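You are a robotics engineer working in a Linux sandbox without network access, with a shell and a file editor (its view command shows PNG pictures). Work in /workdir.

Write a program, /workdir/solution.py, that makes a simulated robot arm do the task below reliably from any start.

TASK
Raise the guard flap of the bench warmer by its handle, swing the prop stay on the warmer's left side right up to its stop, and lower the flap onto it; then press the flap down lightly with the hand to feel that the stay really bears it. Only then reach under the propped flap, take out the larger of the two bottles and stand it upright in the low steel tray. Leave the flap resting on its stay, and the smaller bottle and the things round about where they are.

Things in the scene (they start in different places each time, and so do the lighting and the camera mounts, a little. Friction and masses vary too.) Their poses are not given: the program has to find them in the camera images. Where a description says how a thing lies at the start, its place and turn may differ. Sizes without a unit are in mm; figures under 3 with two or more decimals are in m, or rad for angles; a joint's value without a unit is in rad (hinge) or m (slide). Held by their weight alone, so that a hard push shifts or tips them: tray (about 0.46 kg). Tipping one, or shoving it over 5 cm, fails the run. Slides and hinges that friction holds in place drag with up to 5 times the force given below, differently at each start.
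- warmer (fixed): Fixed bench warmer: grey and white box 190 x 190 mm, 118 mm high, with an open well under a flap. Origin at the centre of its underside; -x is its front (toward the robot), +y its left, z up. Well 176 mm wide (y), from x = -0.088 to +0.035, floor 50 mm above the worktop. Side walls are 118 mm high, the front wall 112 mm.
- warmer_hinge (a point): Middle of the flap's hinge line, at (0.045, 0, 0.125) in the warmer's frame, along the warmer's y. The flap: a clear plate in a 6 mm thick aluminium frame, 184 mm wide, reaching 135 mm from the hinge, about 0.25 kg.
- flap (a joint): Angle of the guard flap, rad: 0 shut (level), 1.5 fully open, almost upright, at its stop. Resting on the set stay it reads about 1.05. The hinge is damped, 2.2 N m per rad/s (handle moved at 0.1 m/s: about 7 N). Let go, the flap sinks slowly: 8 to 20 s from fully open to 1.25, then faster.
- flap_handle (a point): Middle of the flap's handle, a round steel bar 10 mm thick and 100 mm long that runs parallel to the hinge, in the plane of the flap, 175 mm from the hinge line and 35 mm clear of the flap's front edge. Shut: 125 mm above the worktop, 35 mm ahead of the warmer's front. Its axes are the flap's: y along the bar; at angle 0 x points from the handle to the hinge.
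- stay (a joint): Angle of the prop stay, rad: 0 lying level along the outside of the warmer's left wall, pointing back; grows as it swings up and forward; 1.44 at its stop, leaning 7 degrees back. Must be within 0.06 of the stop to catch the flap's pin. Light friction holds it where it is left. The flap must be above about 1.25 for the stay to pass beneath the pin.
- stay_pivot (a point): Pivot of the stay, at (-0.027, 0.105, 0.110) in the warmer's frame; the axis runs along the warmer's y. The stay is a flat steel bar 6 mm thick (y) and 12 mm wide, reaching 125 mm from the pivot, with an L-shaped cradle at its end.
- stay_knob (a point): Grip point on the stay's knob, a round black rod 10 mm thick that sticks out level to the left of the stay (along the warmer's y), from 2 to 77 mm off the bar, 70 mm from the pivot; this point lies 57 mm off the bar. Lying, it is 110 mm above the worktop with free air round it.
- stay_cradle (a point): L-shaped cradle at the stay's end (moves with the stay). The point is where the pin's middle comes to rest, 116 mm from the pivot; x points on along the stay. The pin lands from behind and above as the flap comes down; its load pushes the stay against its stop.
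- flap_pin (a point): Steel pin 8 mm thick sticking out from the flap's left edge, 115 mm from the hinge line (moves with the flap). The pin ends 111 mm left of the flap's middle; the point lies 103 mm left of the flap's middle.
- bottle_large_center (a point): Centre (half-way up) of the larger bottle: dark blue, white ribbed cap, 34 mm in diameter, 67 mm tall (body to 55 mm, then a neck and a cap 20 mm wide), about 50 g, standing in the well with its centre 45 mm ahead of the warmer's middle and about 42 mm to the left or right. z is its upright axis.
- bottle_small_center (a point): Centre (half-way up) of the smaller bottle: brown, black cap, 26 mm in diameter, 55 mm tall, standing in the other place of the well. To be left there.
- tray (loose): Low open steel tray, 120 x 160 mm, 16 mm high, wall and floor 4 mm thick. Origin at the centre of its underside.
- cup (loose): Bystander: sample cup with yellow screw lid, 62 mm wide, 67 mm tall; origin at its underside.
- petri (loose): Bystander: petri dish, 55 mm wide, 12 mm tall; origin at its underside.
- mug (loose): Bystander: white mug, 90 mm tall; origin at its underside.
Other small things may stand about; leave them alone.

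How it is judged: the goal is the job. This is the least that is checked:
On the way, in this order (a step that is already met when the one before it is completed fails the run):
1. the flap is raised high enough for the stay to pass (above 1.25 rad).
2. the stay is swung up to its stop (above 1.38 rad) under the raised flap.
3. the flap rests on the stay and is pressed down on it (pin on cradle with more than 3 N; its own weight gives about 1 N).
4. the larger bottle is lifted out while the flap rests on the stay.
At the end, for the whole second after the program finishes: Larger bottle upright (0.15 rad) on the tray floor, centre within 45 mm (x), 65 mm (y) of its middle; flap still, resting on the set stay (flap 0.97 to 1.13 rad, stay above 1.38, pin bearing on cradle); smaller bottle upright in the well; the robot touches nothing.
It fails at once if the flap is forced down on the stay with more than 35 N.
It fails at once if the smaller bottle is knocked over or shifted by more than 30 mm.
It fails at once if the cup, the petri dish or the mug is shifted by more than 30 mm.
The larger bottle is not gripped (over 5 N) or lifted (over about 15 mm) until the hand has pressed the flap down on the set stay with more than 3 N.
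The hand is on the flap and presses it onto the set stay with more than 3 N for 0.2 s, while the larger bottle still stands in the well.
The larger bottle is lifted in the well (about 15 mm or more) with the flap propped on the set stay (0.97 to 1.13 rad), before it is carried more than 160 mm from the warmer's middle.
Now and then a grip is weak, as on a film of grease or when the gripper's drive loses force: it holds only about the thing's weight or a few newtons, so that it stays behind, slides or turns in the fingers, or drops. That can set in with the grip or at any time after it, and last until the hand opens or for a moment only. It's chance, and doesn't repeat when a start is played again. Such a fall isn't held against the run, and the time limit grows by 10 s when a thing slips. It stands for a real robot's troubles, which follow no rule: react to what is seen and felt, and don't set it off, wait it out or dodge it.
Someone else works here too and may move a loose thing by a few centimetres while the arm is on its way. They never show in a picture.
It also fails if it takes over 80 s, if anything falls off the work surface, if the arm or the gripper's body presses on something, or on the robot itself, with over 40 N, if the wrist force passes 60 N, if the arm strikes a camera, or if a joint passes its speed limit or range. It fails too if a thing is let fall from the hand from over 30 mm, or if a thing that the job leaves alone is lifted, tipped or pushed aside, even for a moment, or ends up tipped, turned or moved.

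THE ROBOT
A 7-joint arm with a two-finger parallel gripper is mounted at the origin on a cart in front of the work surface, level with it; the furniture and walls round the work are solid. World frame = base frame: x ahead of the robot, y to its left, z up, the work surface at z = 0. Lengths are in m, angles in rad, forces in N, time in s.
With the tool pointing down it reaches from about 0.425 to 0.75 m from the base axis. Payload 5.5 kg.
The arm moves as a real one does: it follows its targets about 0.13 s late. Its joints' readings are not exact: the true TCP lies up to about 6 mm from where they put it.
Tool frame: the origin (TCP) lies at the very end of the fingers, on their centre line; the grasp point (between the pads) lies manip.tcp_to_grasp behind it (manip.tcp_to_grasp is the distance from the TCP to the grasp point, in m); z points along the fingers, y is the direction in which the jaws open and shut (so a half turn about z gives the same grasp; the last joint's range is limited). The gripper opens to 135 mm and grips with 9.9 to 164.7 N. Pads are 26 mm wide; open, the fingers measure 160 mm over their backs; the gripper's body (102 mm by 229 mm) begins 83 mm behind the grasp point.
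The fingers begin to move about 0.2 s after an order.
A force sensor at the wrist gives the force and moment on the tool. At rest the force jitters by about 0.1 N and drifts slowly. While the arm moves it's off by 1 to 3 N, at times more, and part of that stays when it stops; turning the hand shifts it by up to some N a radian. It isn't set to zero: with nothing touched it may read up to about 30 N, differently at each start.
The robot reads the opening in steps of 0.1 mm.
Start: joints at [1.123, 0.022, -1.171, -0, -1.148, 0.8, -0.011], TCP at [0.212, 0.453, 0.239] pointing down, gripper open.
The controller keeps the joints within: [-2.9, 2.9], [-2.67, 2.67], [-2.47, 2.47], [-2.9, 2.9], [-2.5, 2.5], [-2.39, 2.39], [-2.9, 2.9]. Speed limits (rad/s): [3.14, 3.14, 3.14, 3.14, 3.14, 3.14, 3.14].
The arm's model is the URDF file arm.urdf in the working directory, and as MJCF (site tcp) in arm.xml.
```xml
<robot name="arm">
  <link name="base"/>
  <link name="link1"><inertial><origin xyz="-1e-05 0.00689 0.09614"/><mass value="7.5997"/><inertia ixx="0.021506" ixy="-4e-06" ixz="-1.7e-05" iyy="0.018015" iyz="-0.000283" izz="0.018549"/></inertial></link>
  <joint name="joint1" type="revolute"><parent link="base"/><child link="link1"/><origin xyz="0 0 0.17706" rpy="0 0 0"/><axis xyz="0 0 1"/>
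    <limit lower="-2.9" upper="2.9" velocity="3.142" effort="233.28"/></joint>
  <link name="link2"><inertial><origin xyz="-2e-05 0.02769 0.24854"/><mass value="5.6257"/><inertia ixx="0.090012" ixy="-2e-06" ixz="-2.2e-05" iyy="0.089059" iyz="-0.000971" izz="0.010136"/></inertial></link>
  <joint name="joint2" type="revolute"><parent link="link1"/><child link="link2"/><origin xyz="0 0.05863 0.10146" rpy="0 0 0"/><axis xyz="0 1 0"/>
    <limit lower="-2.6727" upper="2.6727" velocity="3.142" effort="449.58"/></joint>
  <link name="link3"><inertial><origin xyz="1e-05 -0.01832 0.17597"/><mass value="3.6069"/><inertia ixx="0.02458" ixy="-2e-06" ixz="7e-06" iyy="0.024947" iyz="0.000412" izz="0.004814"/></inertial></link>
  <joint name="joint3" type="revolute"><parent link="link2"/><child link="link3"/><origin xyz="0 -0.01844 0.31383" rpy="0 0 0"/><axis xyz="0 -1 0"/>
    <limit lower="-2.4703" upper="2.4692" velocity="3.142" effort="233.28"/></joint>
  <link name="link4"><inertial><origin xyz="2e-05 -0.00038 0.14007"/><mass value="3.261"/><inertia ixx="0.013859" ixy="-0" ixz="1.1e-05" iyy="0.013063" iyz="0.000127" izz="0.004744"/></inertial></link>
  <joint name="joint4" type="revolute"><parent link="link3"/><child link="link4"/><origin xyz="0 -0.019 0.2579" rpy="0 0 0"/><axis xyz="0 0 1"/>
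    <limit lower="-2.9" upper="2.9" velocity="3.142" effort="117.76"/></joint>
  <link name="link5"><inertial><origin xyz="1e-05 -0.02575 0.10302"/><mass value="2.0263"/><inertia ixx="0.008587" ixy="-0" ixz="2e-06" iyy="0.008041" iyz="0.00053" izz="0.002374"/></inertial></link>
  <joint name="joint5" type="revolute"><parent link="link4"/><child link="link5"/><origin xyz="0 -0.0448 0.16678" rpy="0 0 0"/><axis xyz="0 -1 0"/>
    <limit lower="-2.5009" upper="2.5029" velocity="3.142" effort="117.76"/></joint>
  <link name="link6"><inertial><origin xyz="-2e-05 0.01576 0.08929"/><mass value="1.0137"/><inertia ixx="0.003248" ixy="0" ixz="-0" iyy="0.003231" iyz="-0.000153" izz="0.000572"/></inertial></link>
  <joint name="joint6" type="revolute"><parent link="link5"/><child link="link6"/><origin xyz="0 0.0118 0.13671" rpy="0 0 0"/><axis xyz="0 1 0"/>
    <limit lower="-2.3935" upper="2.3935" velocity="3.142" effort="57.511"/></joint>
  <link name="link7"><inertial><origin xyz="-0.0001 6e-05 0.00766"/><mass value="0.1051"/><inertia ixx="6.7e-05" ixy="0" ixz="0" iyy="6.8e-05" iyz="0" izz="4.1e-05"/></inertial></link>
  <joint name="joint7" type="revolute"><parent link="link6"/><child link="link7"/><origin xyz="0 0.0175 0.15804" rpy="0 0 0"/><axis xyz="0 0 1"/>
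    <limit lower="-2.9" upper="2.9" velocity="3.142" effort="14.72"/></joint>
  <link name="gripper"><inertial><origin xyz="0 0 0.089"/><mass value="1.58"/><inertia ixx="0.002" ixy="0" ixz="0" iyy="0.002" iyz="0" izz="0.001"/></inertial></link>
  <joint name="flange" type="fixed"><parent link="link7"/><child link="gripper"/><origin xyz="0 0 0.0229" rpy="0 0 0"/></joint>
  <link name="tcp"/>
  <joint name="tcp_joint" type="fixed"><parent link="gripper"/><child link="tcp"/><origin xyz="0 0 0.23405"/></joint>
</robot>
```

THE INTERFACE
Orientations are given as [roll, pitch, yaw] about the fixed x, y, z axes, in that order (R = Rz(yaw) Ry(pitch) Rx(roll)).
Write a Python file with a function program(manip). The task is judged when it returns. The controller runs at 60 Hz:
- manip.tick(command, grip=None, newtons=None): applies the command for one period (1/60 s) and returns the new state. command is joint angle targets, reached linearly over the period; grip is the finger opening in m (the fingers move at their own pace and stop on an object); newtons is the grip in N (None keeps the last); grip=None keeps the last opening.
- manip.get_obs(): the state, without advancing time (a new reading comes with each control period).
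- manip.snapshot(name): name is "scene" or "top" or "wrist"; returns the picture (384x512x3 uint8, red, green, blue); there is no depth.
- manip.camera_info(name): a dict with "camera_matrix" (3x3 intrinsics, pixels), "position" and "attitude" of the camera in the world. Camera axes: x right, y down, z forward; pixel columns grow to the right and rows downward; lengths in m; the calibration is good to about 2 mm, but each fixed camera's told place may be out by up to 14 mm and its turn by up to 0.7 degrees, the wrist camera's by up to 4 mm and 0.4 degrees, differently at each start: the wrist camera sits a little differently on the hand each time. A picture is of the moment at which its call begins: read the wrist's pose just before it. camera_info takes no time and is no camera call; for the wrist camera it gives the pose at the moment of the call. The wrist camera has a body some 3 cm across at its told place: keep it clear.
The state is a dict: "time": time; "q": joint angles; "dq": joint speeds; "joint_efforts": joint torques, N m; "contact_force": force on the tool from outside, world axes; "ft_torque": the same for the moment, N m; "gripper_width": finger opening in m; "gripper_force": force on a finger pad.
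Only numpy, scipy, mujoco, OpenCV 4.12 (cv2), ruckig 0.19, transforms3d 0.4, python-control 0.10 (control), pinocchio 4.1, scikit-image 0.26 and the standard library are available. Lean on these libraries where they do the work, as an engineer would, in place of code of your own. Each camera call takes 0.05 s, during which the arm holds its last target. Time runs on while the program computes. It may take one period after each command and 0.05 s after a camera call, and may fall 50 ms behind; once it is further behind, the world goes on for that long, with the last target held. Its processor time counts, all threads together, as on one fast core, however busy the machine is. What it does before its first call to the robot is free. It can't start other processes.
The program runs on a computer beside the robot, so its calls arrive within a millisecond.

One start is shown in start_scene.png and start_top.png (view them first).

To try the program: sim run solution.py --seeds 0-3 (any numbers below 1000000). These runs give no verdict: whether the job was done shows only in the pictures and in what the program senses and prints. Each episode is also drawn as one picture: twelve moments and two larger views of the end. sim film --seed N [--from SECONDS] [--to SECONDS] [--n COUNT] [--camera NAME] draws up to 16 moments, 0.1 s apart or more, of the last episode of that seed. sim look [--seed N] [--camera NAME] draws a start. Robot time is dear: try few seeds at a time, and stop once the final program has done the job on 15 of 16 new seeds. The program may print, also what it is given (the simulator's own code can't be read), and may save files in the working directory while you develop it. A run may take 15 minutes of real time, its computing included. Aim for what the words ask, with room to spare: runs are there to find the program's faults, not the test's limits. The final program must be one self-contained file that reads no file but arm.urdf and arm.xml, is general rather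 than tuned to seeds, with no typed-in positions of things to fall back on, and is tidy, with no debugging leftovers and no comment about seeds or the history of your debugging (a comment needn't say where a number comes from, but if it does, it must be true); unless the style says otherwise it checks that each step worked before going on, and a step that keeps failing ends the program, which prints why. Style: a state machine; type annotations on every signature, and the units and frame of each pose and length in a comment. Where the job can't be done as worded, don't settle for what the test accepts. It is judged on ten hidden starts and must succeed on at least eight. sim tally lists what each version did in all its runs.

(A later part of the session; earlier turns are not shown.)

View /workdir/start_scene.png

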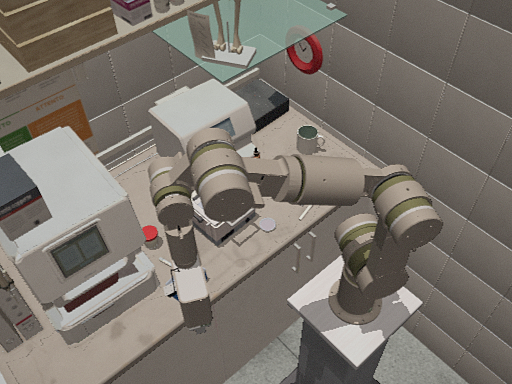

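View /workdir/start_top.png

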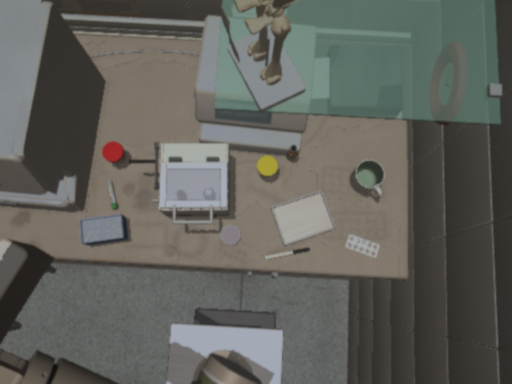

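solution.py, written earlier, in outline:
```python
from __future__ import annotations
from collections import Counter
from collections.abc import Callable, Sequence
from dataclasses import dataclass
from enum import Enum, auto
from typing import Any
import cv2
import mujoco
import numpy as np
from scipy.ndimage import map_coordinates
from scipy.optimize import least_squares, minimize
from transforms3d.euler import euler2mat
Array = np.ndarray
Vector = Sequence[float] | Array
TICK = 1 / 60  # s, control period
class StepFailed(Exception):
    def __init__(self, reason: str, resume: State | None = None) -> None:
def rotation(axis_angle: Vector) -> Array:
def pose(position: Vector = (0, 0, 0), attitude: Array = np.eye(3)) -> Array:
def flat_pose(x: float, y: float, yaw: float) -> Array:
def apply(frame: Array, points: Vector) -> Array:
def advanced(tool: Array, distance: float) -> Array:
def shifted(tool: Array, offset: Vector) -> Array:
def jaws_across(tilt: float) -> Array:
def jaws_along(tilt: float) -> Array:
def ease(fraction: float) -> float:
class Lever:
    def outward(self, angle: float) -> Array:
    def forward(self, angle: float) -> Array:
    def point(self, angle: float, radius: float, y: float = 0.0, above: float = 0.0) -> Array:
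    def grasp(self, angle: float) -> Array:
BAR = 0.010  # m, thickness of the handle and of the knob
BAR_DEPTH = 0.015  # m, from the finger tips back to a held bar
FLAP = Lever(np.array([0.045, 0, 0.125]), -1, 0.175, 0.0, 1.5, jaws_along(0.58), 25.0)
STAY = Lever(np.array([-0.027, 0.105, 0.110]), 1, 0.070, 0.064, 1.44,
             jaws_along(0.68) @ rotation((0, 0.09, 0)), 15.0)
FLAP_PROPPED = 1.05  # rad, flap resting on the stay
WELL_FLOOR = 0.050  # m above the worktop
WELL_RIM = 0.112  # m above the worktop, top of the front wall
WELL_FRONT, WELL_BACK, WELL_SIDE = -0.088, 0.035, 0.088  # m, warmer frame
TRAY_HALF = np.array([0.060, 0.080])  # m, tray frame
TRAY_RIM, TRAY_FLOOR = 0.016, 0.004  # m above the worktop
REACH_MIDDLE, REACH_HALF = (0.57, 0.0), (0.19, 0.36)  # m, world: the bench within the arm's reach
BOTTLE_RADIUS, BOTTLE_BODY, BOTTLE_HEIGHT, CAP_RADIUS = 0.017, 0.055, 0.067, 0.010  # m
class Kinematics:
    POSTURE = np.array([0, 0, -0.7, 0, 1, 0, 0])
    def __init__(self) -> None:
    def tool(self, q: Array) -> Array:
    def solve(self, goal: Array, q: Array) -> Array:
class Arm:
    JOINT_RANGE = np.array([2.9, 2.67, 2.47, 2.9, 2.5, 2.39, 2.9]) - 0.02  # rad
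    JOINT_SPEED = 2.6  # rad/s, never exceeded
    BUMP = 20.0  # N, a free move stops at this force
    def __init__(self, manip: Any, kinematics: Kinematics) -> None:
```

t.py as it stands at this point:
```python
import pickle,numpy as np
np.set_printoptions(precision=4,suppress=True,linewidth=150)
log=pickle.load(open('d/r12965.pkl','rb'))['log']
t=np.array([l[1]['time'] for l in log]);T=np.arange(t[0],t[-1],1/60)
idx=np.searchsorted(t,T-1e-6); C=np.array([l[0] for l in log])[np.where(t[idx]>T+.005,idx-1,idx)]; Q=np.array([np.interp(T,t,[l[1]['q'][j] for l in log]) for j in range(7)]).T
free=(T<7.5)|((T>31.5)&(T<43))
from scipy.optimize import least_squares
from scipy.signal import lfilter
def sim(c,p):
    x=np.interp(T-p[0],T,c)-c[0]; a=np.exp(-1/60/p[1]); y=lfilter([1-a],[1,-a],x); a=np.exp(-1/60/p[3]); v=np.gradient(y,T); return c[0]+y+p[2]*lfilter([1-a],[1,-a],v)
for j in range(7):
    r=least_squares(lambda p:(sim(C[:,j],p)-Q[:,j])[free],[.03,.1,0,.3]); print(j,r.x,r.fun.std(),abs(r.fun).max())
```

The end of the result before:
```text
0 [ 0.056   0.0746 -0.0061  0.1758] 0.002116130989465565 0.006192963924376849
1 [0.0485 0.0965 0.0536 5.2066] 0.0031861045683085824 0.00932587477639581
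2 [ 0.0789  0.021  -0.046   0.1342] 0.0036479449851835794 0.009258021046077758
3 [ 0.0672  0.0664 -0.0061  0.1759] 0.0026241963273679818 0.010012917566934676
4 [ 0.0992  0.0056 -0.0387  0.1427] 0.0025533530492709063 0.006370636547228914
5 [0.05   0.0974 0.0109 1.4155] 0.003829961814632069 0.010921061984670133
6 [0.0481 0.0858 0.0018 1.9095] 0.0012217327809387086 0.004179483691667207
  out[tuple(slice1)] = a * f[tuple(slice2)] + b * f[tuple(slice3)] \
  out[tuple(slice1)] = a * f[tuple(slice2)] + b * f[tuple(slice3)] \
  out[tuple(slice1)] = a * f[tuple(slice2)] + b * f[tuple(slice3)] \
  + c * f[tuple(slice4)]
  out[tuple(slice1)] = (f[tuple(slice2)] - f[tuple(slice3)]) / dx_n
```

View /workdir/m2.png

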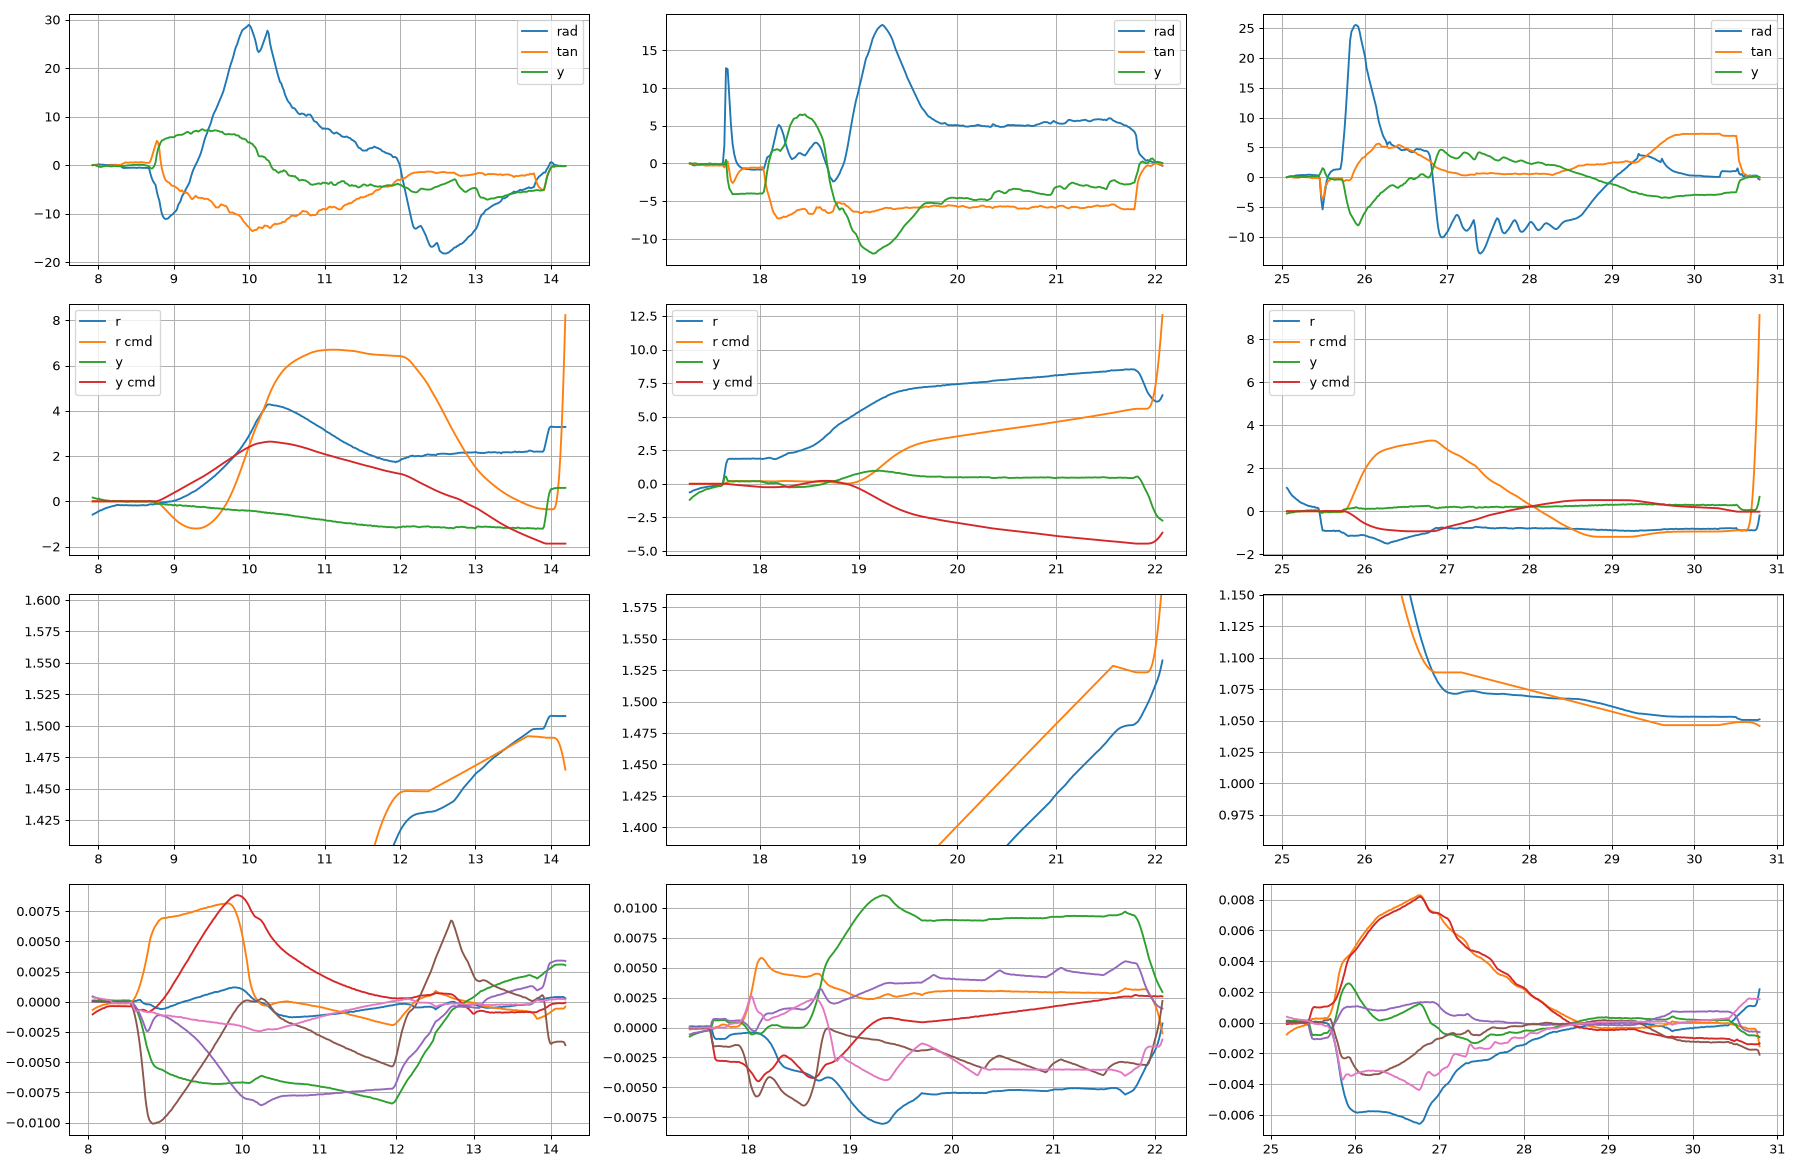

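```bash
cd /workdir; cat > t.py <<'E'
import pickle,numpy as np,matplotlib.pyplot as plt
np.set_printoptions(precision=4,suppress=True,linewidth=150)
from scipy.optimize import least_squares
from scipy.signal import lfilter
f,ax=plt.subplots(4,4,figsize=(20,14));ax=ax.ravel()
for n,log in enumerate((pickle.load(open('d/r12965.pkl','rb'))['log'],pickle.load(open('d/survey2.pkl','rb'))[1])):
  t=np.array([l[1]['time'] for l in log]);T=np.arange(t[0],t[-1],1/60)
  idx=np.searchsorted(t,T-1e-6); C=np.array([l[0] for l in log])[np.where(t[idx]>T+.005,idx-1,idx)]; Q=np.array([np.interp(T,t,[l[1]['q'][j] for l in log]) for j in range(7)]).T
  free=((T<7.5)|((T>31.5)&(T<43))) if n==0 else T>1
  def lag(x,tau): a=np.exp(-1/60/tau); return lfilter([1-a],[1,-a],x)
  def sim(c,p):
    x=np.interp(T-p[0],T,c)-c[0]; y=lag(x,p[1]); v=np.gradient(y,T); return c[0]+y-p[2]*lag(np.tanh(v/p[3]),p[4]),v,c[0]+y
  for j in range(7):
    r=least_squares(lambda p:(sim(C[:,j],p)[0]-Q[:,j])[free],[.05,.05,0.005,.05,.05],bounds=([0,.005,-1,.001,.005],[.2,.3,1,1,1])); print(j,r.x,r.fun.std().round(4),abs(r.fun).max().round(4))
    _,v,y=sim(C[:,j],r.x); ax[8*n+j].plot(v[free],(Q[:,j]-y)[free],'.',ms=2);ax[8*n+j].set_xlim(-.6,.6)
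plt.tight_layout();plt.savefig('m2.png',dpi=70)
E
python t.py
```

View /workdir/m2.png

```text
0 [0.0516 0.0834 0.0011 0.0072 0.0343] 0.002 0.0052
1 [0.0548 0.0762 0.0033 0.0378 0.0545] 0.0032 0.0093
2 [0.0582 0.0629 0.0097 0.1396 0.1258] 0.0026 0.0064
3 [0.0627 0.0734 0.002  0.0164 0.0695] 0.0023 0.0084
4 [0.0684 0.053  0.0066 0.0918 0.1257] 0.0018 0.0048
5 [0.0535 0.0813 0.0035 0.0428 0.0837] 0.0039 0.0097
6 [0.0489 0.0835 0.0012 0.0411 0.0143] 0.0011 0.0034
0 [0.0581 0.0676 0.0043 0.0766 0.0931] 0.0017 0.0047
1 [0.0612 0.0715 0.0051 0.0292 0.0781] 0.0019 0.0041
2 [0.0571 0.0763 0.0049 0.0281 0.081 ] 0.0018 0.0041
3 [0.0695 0.0497 0.0061 0.0352 0.1754] 0.0025 0.0063
4 [0.0726 0.0585 0.0039 0.0192 0.0627] 0.0014 0.0034
5 [0.0536 0.0784 0.0073 0.0726 0.0209] 0.0023 0.0062
6 [0.0506 0.0821 0.0009 0.0152 0.0191] 0.0011 0.0041
```

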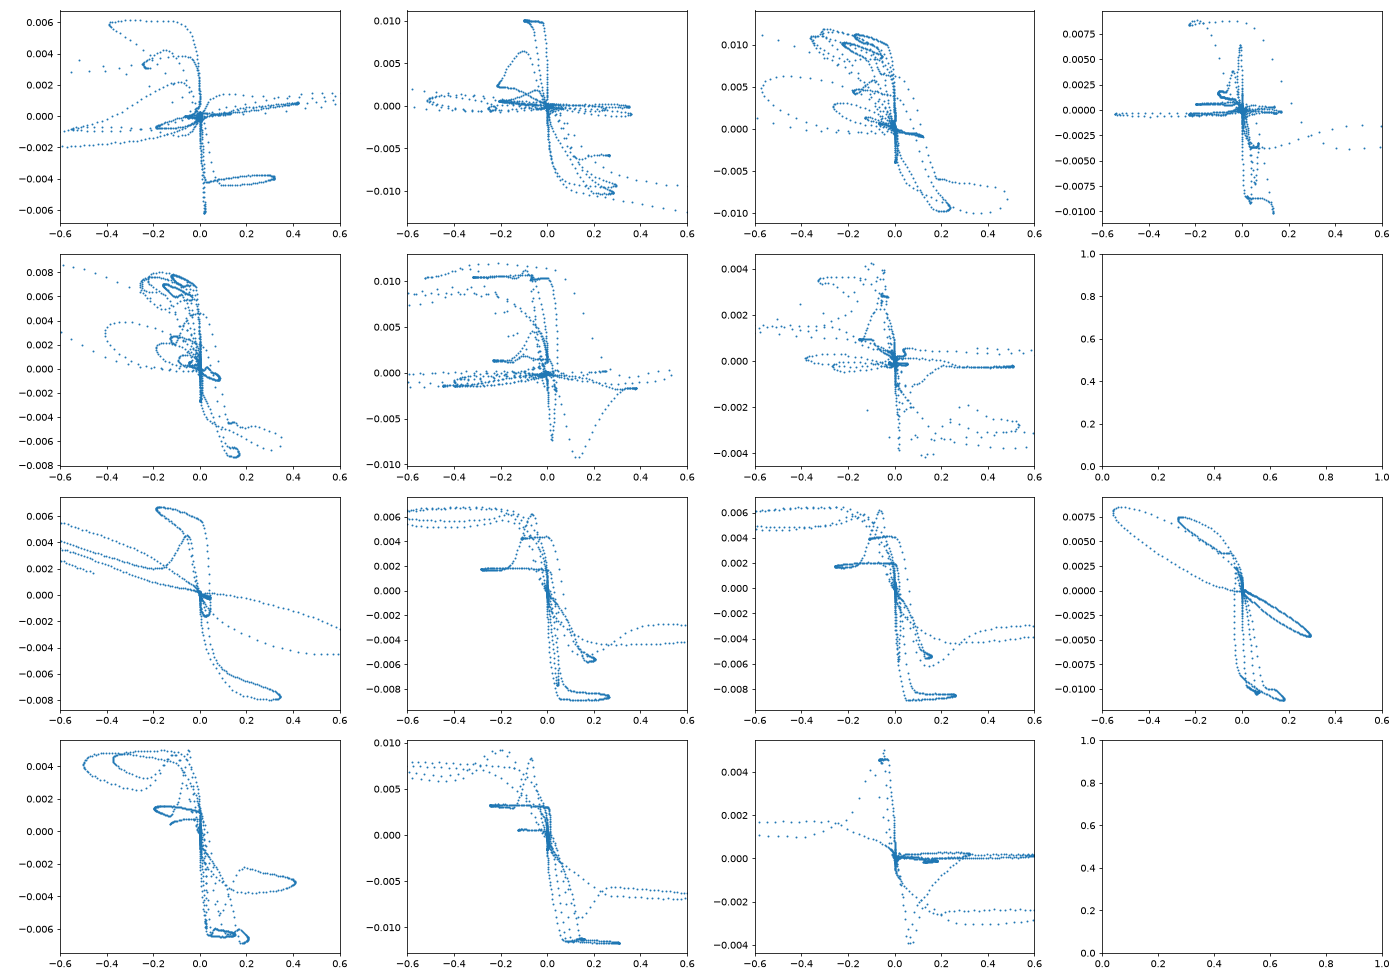

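```bash
cd /workdir; cat > t.py <<'E'
from solution import *
import pickle
d=pickle.load(open('d/r12965.pkl','rb')); k=Kinematics(); outs=[];o2=[]
W=d['warmer']; base=apply(W,(-.045,-.042,.05)); held=np.linalg.inv(k.tool(d['rec'][9][6]+d['je']))@pose(base)
for i in (6,7,8,10,13):
    r=d['rec'][i]; T=pose(base) if i<10 else k.tool(r[6]+d['je'])@held
    if i==13: T=k.tool(d['log'][int(np.searchsorted([l[1]['time'] for l in d['log']],43.6))][1]['q']+d['je'])@held
    c=project(r[3],r[4],apply(T,(0,0,.035))).astype(int); x0,y0=c-[40,65]
    crop=r[2][y0:y0+130,x0:x0+80].astype('f4'); im=cv2.convertScaleAbs(cv2.resize(crop[...,::-1],None,fx=5,fy=5,interpolation=cv2.INTER_CUBIC),alpha=1.6)
    for z,rad in ((0,.017),(.047,.017),(.055,.009),(.067,.01)):
        a=np.linspace(0,6.28,40); u=project(r[3],r[4],apply(T,np.c_[rad*np.cos(a),rad*np.sin(a),z+0*a]))
        for p in u: cv2.circle(im,tuple(((p-[x0,y0]+.5)*5).astype(int)),1,(0,0,255),-1)
    outs.append(im); s=cv2.GaussianBlur(crop,(0,0),.6); b=(s[...,2]-np.maximum(s[...,0],s[...,1]))/(s[...,2]+10)
    o2.append(cv2.cvtColor(cv2.convertScaleAbs(cv2.resize(np.maximum(b,0),None,fx=5,fy=5),alpha=500),cv2.COLOR_GRAY2BGR)); print(np.percentile(b,[50,90,99]), s[b>.25].mean(0))
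cv2.imwrite('m.png',np.vstack([np.hstack(outs),np.hstack(o2)]))
E
python t.py
```

View /workdir/m.png

```text
[-0.07060324 -0.05536694  0.32631508] [14.517463 18.553905 31.84255 ]
[-0.08134972 -0.02232832  0.34825061] [27.595818 34.103577 55.8731  ]
[-0.08187943 -0.02509104  0.34728115] [29.059341 35.826504 58.44453 ]
[-0.05600866  0.32895386  0.35290412] [23.57789 29.21414 47.96893]
[-0.03306982  0.29347029  0.35072616] [23.815216 29.583418 48.72695 ]
```

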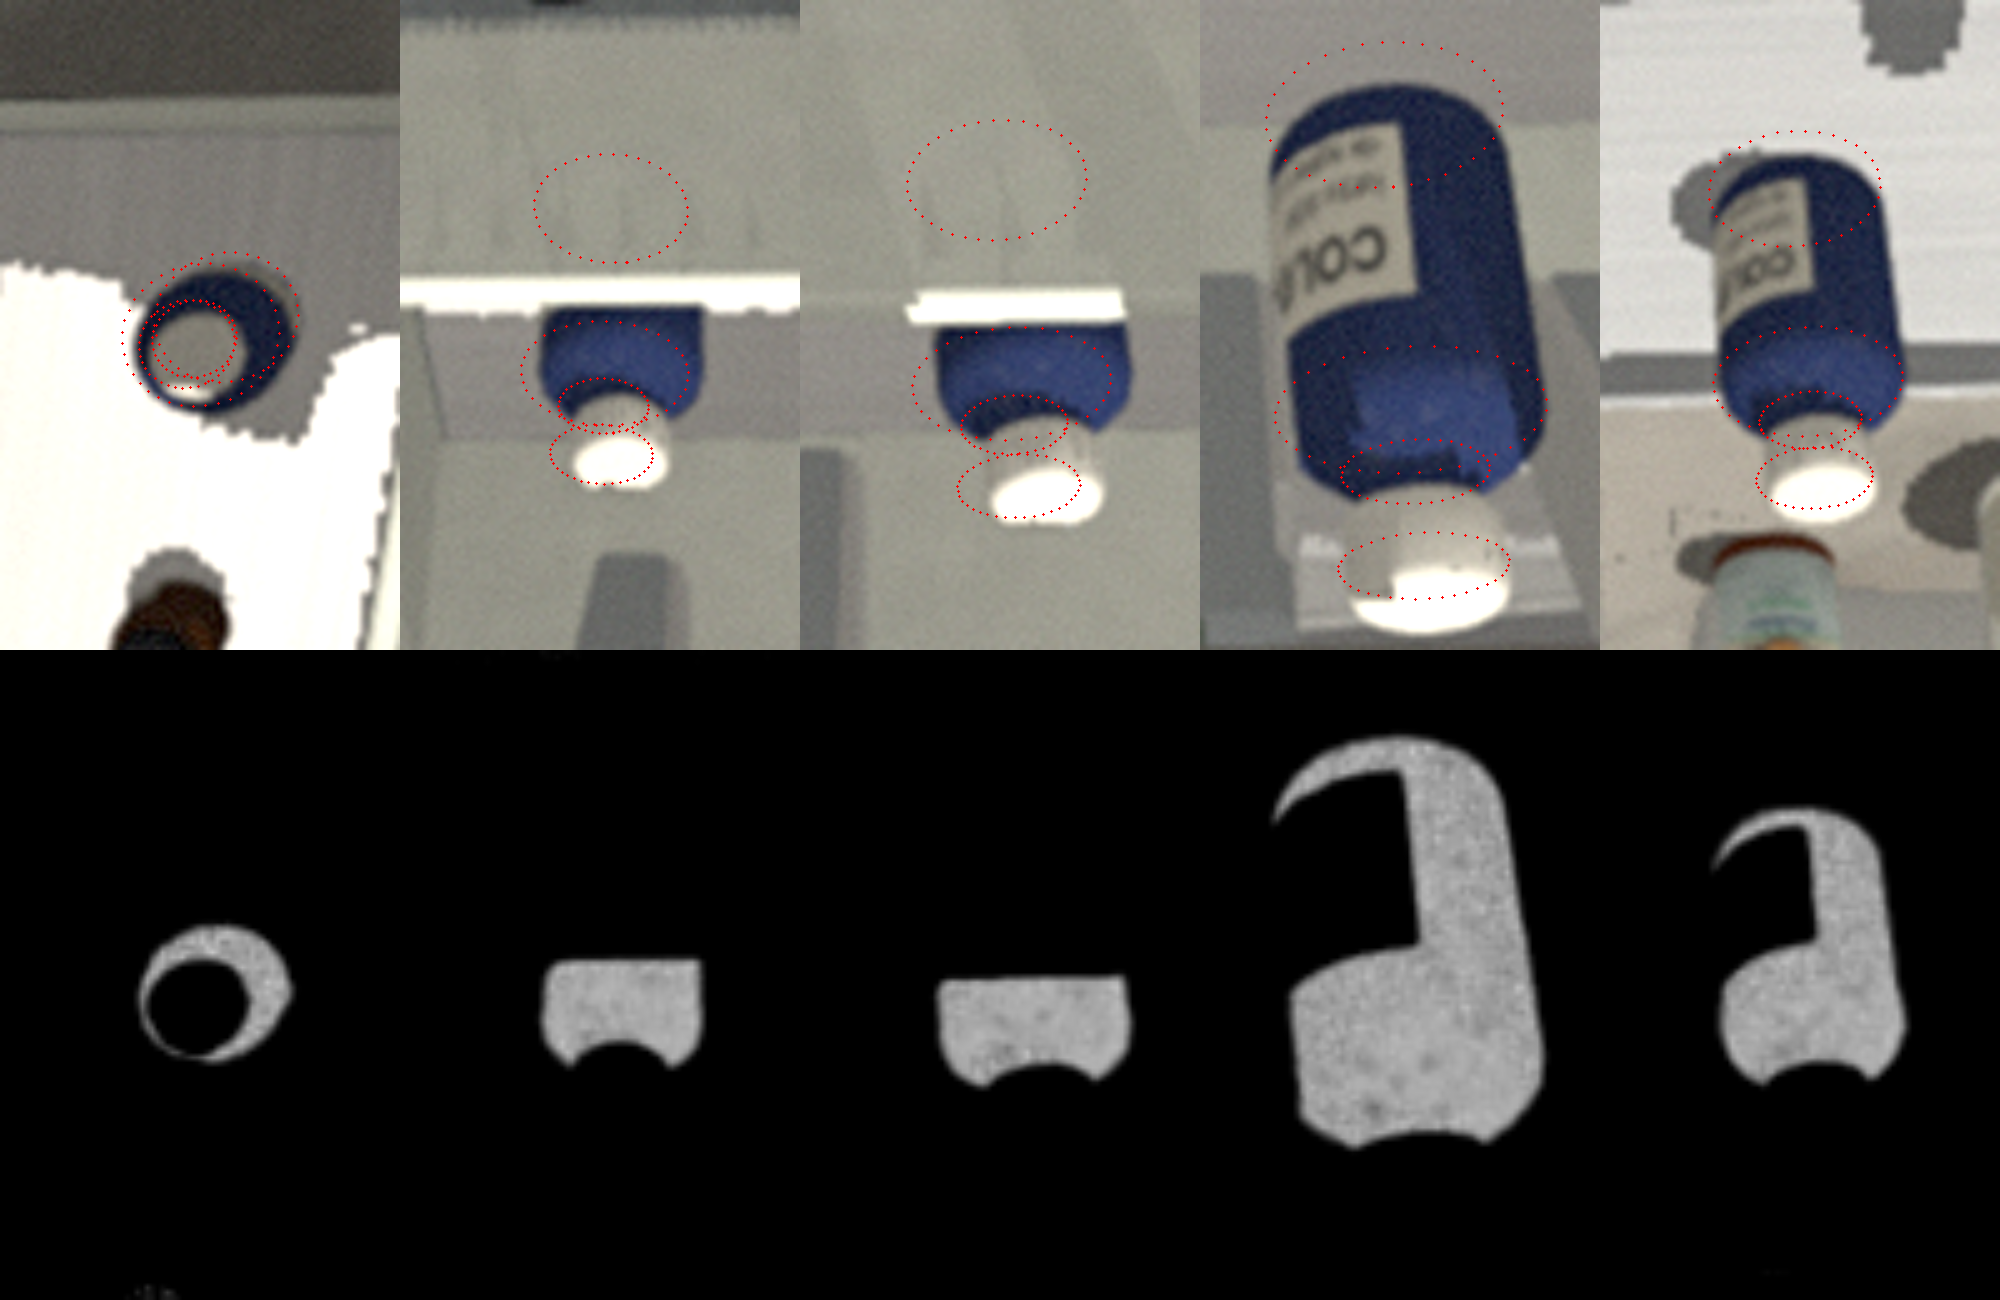

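```bash
cd /workdir; cat > s_bot.py <<'E'
# The larger bottle as a stack of cone slices: (z, radius) in m at both ends, whether it may
# look blue and how surely it does. The label covers part of the second; the last is the cap.
BOTTLE_SLICES = (((0.001, 0.0150), (0.007, 0.0167), 1.0, 1.0),
                 ((0.007, 0.0167), (0.035, 0.0167), 1.0, 0.2),
                 ((0.035, 0.0167), (0.048, 0.0167), 1.0, 1.0),
                 ((0.048, 0.0167), (0.056, 0.0105), 1.0, 1.0),
                 ((0.057, 0.0100), (0.067, 0.0100), 0.0, 0.0))


def blueness(view: View) -> Array:
    """0..1 for each pixel: whether it has the larger bottle's colour, in light or shade."""
    red, green, blue = np.moveaxis(view.smooth, -1, 0)
    return np.clip(((blue - np.maximum(red, green)) / (blue + 10) - 0.10) / 0.10, 0, 1)


def standing(x: float, y: float, floor: float) -> Array:
    """World pose of the bottle (origin at its base, z its axis) upright at (x, y, floor) m."""
    return pose((x, y, floor))


def lying(x: float, y: float, heading: float, floor: float) -> Array:
    """World pose of the bottle lying with its body's middle over (x, y), cap toward `heading`."""
    middle = flat_pose(x, y, heading) @ pose((0, 0, floor + BOTTLE_RADIUS), rotation((0, np.pi / 2, 0)))
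    return advanced(middle, -BOTTLE_BODY / 2)


def middle_of(bottle: Array) -> Array:
    """Middle of the bottle's body (m), in the frame in which its pose is given."""
    return apply(bottle, (0, 0, BOTTLE_BODY / 2))


def underside(bottle: Array) -> float:
    """World height (m) of the bottle's lowest point."""
    upright = bottle[2, 2]
    return bottle[2, 3] + min(0, BOTTLE_BODY * upright) - BOTTLE_RADIUS * np.sqrt(max(0, 1 - upright ** 2))


class BottlePatch:
    """The part of a view round a world point (m), to be compared with poses of the bottle."""

    ZOOM = 2
    RING = np.array([(np.cos(a), np.sin(a)) for a in np.arange(0, 2 * np.pi, np.pi / 12)])
    CORNERS = np.array([np.vstack([np.c_[radius * ring, np.full(len(ring), z)] for z, radius in ends[:2]])
                        for ring in [RING] for ends in BOTTLE_SLICES])

    def __init__(self, view: View, around: Array, clear: Array) -> None:
        self.view = view
        half = int(0.06 * view.matrix[0, 0] / np.linalg.norm(around - view.camera[:3, 3]))
        self.corner = view.pixels(around) - half
        crop = np.c_[np.eye(2), -self.corner] * self.ZOOM
        self.blue, self.clear = (cv2.warpAffine(layer.astype(np.float32), crop, (2 * half * self.ZOOM,) * 2)
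                                 for layer in (blueness(view), clear))
        self.area = float((self.blue * self.clear).sum()) + 1
        self.costs = np.dstack([-self.blue * self.clear, (1 - self.blue) * self.clear]) / self.area

    def misfit(self, bottle: Array) -> float:
        """Blue that the pose leaves out plus blue that it lacks, as a share of all blue."""
        pixels = (self.view.pixels(apply(bottle, self.CORNERS)) - self.corner) * self.ZOOM
        eye = apply(np.linalg.inv(bottle), self.view.camera[:3, 3])
        drawing = np.zeros_like(self.costs)
        for index in np.argsort(-np.abs(self.CORNERS[:, :, 2].mean(axis=1) - eye[2])):
            hull = cv2.convexHull(np.round(16 * pixels[index]).astype(np.int32))
            cv2.fillConvexPoly(drawing, hull, BOTTLE_SLICES[index][2:], shift=4)
        return 1 + float(np.vdot(drawing, self.costs))

    def fit(self, build: Callable[[Array], Array], start: Vector, steps: Vector) -> tuple[Array, float]:
        """The best of the poses build(x) with x near `start`, and its misfit."""
        simplex = np.vstack([np.zeros(len(steps)), np.eye(len(steps))]) - 0.25
        best = minimize(lambda x: self.misfit(build(start + x * steps)), simplex[0], method="Nelder-Mead",
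                        options={"initial_simplex": simplex, "xatol": 0.03, "fatol": 0.002, "maxfev": 90})
        return build(start + best.x * steps), float(best.fun)


class Bench:
    """The warmer and the tray as found, and what follows from their places."""

    def __init__(self, warmer: Array, tray: Array) -> None:
        self.warmer = warmer  # world pose
        self.tray = tray  # world x, y (m) and yaw (rad)

    def in_warmer_frame(self, point: Vector) -> Array:
        return apply(np.linalg.inv(self.warmer), point)

    def in_well(self, point: Vector) -> bool:
        """Whether a world point (m) is in or above the well."""
        x, y, _ = self.in_warmer_frame(point)
        return bool(WELL_FRONT < x < WELL_BACK and abs(y) < WELL_SIDE)

    def in_tray(self, point: Vector, margin: float = 0.0) -> bool:
        """Whether a world point (m) is above the tray, at least `margin` m inside its outline."""
        return bool(np.all(np.abs(apply(np.linalg.inv(flat_pose(*self.tray)), point)[:2]) < TRAY_HALF - margin))

    def find_bottle(self, view: View) -> Array | None:
        """World pose of the larger bottle, standing or lying, if the view shows it."""
        blue = (blueness(view) > 0.5).astype(np.uint8) * view.clear
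        _, _, stats, centres = cv2.connectedComponentsWithStats(cv2.dilate(blue, np.ones((7, 7))))
        found = []
        for index in 1 + np.argsort(-stats[1:, cv2.CC_STAT_AREA])[:3]:
            ray = view.camera[:3, :3] @ np.linalg.solve(view.matrix, (*centres[index], 1))
            if stats[index, cv2.CC_STAT_AREA] > 150 and ray[2] < -0.2:
                found += self.explain_blob(view, ray)
        bottle, misfit = min(found, key=lambda fit: fit[1], default=(None, np.inf))
        return bottle if misfit < 0.45 else None

    def explain_blob(self, view: View, ray: Array) -> list[tuple[Array, float]]:
        """Fitted bottle poses, with their misfits, for a blue blob in the world direction `ray`."""
        def at(height: float) -> Array:
            return view.camera[:3, 3] + ray * (height - view.camera[2, 3]) / ray[2]

        clear = view.clear.copy()
        if self.in_well(at(WELL_RIM)):
            floor, tall = WELL_FLOOR, 0.04
            rim = [(x, y, WELL_RIM + 0.002) for x, y in ((WELL_FRONT + 0.002, -0.1), (WELL_FRONT + 0.002, 0.1),
                                                         (-0.15, 0.1), (-0.15, -0.1))]
            cv2.fillConvexPoly(clear, view.pixels(apply(self.warmer, rim)).astype(np.int32), 0)
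        else:
            floor, tall = TRAY_FLOOR * self.in_tray(at(0.02)), 0.03
        upright, flat = at(floor + tall), at(floor + BOTTLE_RADIUS)
        if np.any(np.abs(upright[:2] - REACH_MIDDLE) > np.add(REACH_HALF, 0.05)):
            return []
        patch = BottlePatch(view, upright, clear)
        fits = [patch.fit(lambda x: standing(*x, floor), upright[:2], (0.006, 0.006))]
        if fits[0][1] > 0.10:
            headings = sorted(np.arange(0, np.pi, 0.26), key=lambda a: patch.misfit(lying(*flat[:2], a, floor)))
            for heading in (headings[0], headings[0] + np.pi):
                fits.append(patch.fit(lambda x: lying(*x, floor), np.r_[flat[:2], heading], (0.006, 0.006, 0.25)))
        return fits


E
cat s_head.py s_vis.py s_bot.py > lib.py; cat > t.py <<'E'
import lib
from lib import *
import pickle,time
np.set_printoptions(precision=4,suppress=True,linewidth=150)
d=pickle.load(open('d/r12965.pkl','rb')); k=Kinematics(); B=Bench(d['warmer'],d['tray'])
V=[View(r[2],r[3],r[4],r[5],r[6],r[7]) for r in d['rec']]
oe=Bench.explain_blob
def eb(s,v,ray):
    f=oe(s,v,ray); print('    ',[(round(b[2,2]),round(m,3)) for b,m in f]); return f
Bench.explain_blob=eb
for i in (1,6,7,8,13,14):
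    t=time.time(); b=B.find_bottle(V[i]); print(i,None if b is None else (B.in_warmer_frame(b[:3,3]),b[:3,3],b[:3,2]),time.time()-t)
# profile
from scipy.optimize import minimize
def setp(p):
    z0,r0,z1,r,z2,z3,z4,r4,z5,rc=p
    S=(((z0,r0),(z1,r)),((z1,r),(z2,r)),((z2,r),(z3,r)),((z3,r),(z4,r4)),((z5,rc),(.067,rc)))
    ring=BottlePatch.RING; BottlePatch.CORNERS=np.array([np.vstack([np.c_[rad*ring,np.full(len(ring),z)] for z,rad in e]) for e in S])
p0=np.array([.001,.015,.007,.0167,.035,.048,.056,.0105,.057,.01])
b13=B.find_bottle(V[13]); P13=BottlePatch(V[13],middle_of(b13),V[13].clear)
T=lambda i:k.tool(V[i].q+d['je'])
b8=B.find_bottle(V[8]); held=np.linalg.inv(T(9))@b8; print(held[:3,3]); held[1,3]=0
b10=T(10)@held; P10=BottlePatch(V[10],middle_of(b10),V[10].clear); print(P10.misfit(b10))
def c(x):
    setp(p0+x[:10]*.001); return P13.misfit(shifted(b13,(x[10]*.001,x[11]*.001,0)))+P10.misfit(shifted(b10,x[12:15]*.001))+.0005*(x**2).sum()
r=minimize(c,np.zeros(15),method='Powell'); print(r.fun,c(np.zeros(15)),p0+r.x[:10]*.001,r.x[10:])
E
python t.py
```

```text
1 None 0.0018372535705566406
     [(1, 0.447), (0, 1.505), (0, 1.431)]
6 (array([-0.0469, -0.0387,  0.05  ]), array([0.5137, 0.0908, 0.05  ]), array([0., 0., 1.])) 0.029922962188720703
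     [(1, 0.431), (0, 0.283), (0, 0.423)]
     [(1, 0.154), (0, 0.221), (0, 0.229)]
7 (array([-0.0425, -0.0383,  0.05  ]), array([0.518 , 0.0905, 0.05  ]), array([0., 0., 1.])) 0.05411887168884277
     [(1, 0.172), (0, 0.236), (0, 0.25)]
8 (array([-0.0418, -0.0375,  0.05  ]), array([0.5189, 0.0912, 0.05  ]), array([0., 0., 1.])) 0.030652284622192383
     [(1, 0.17), (0, 0.492), (0, 0.416)]
13 (array([-0.0063, -0.2874,  0.004 ]), array([ 0.5116, -0.1611,  0.004 ]), array([0., 0., 1.])) 0.02660512924194336
     [(1, 1.37), (0, 1.852), (0, 1.859)]
     [(1, 0.862), (0, 2.018), (0, 2.158)]
14 None 0.049126386642456055
     [(1, 0.17), (0, 0.492), (0, 0.416)]
     [(1, 0.172), (0, 0.236), (0, 0.25)]
[0.0225 0.0046 0.0251]
0.24837654829025269
0.2195217061220363 0.4192808270454407 [0.002  0.015  0.0031 0.0163 0.0377 0.0459 0.0543 0.0094 0.0586 0.0105] [-1.5744  0.0015  1.7649  0.8427  0.2962]
```

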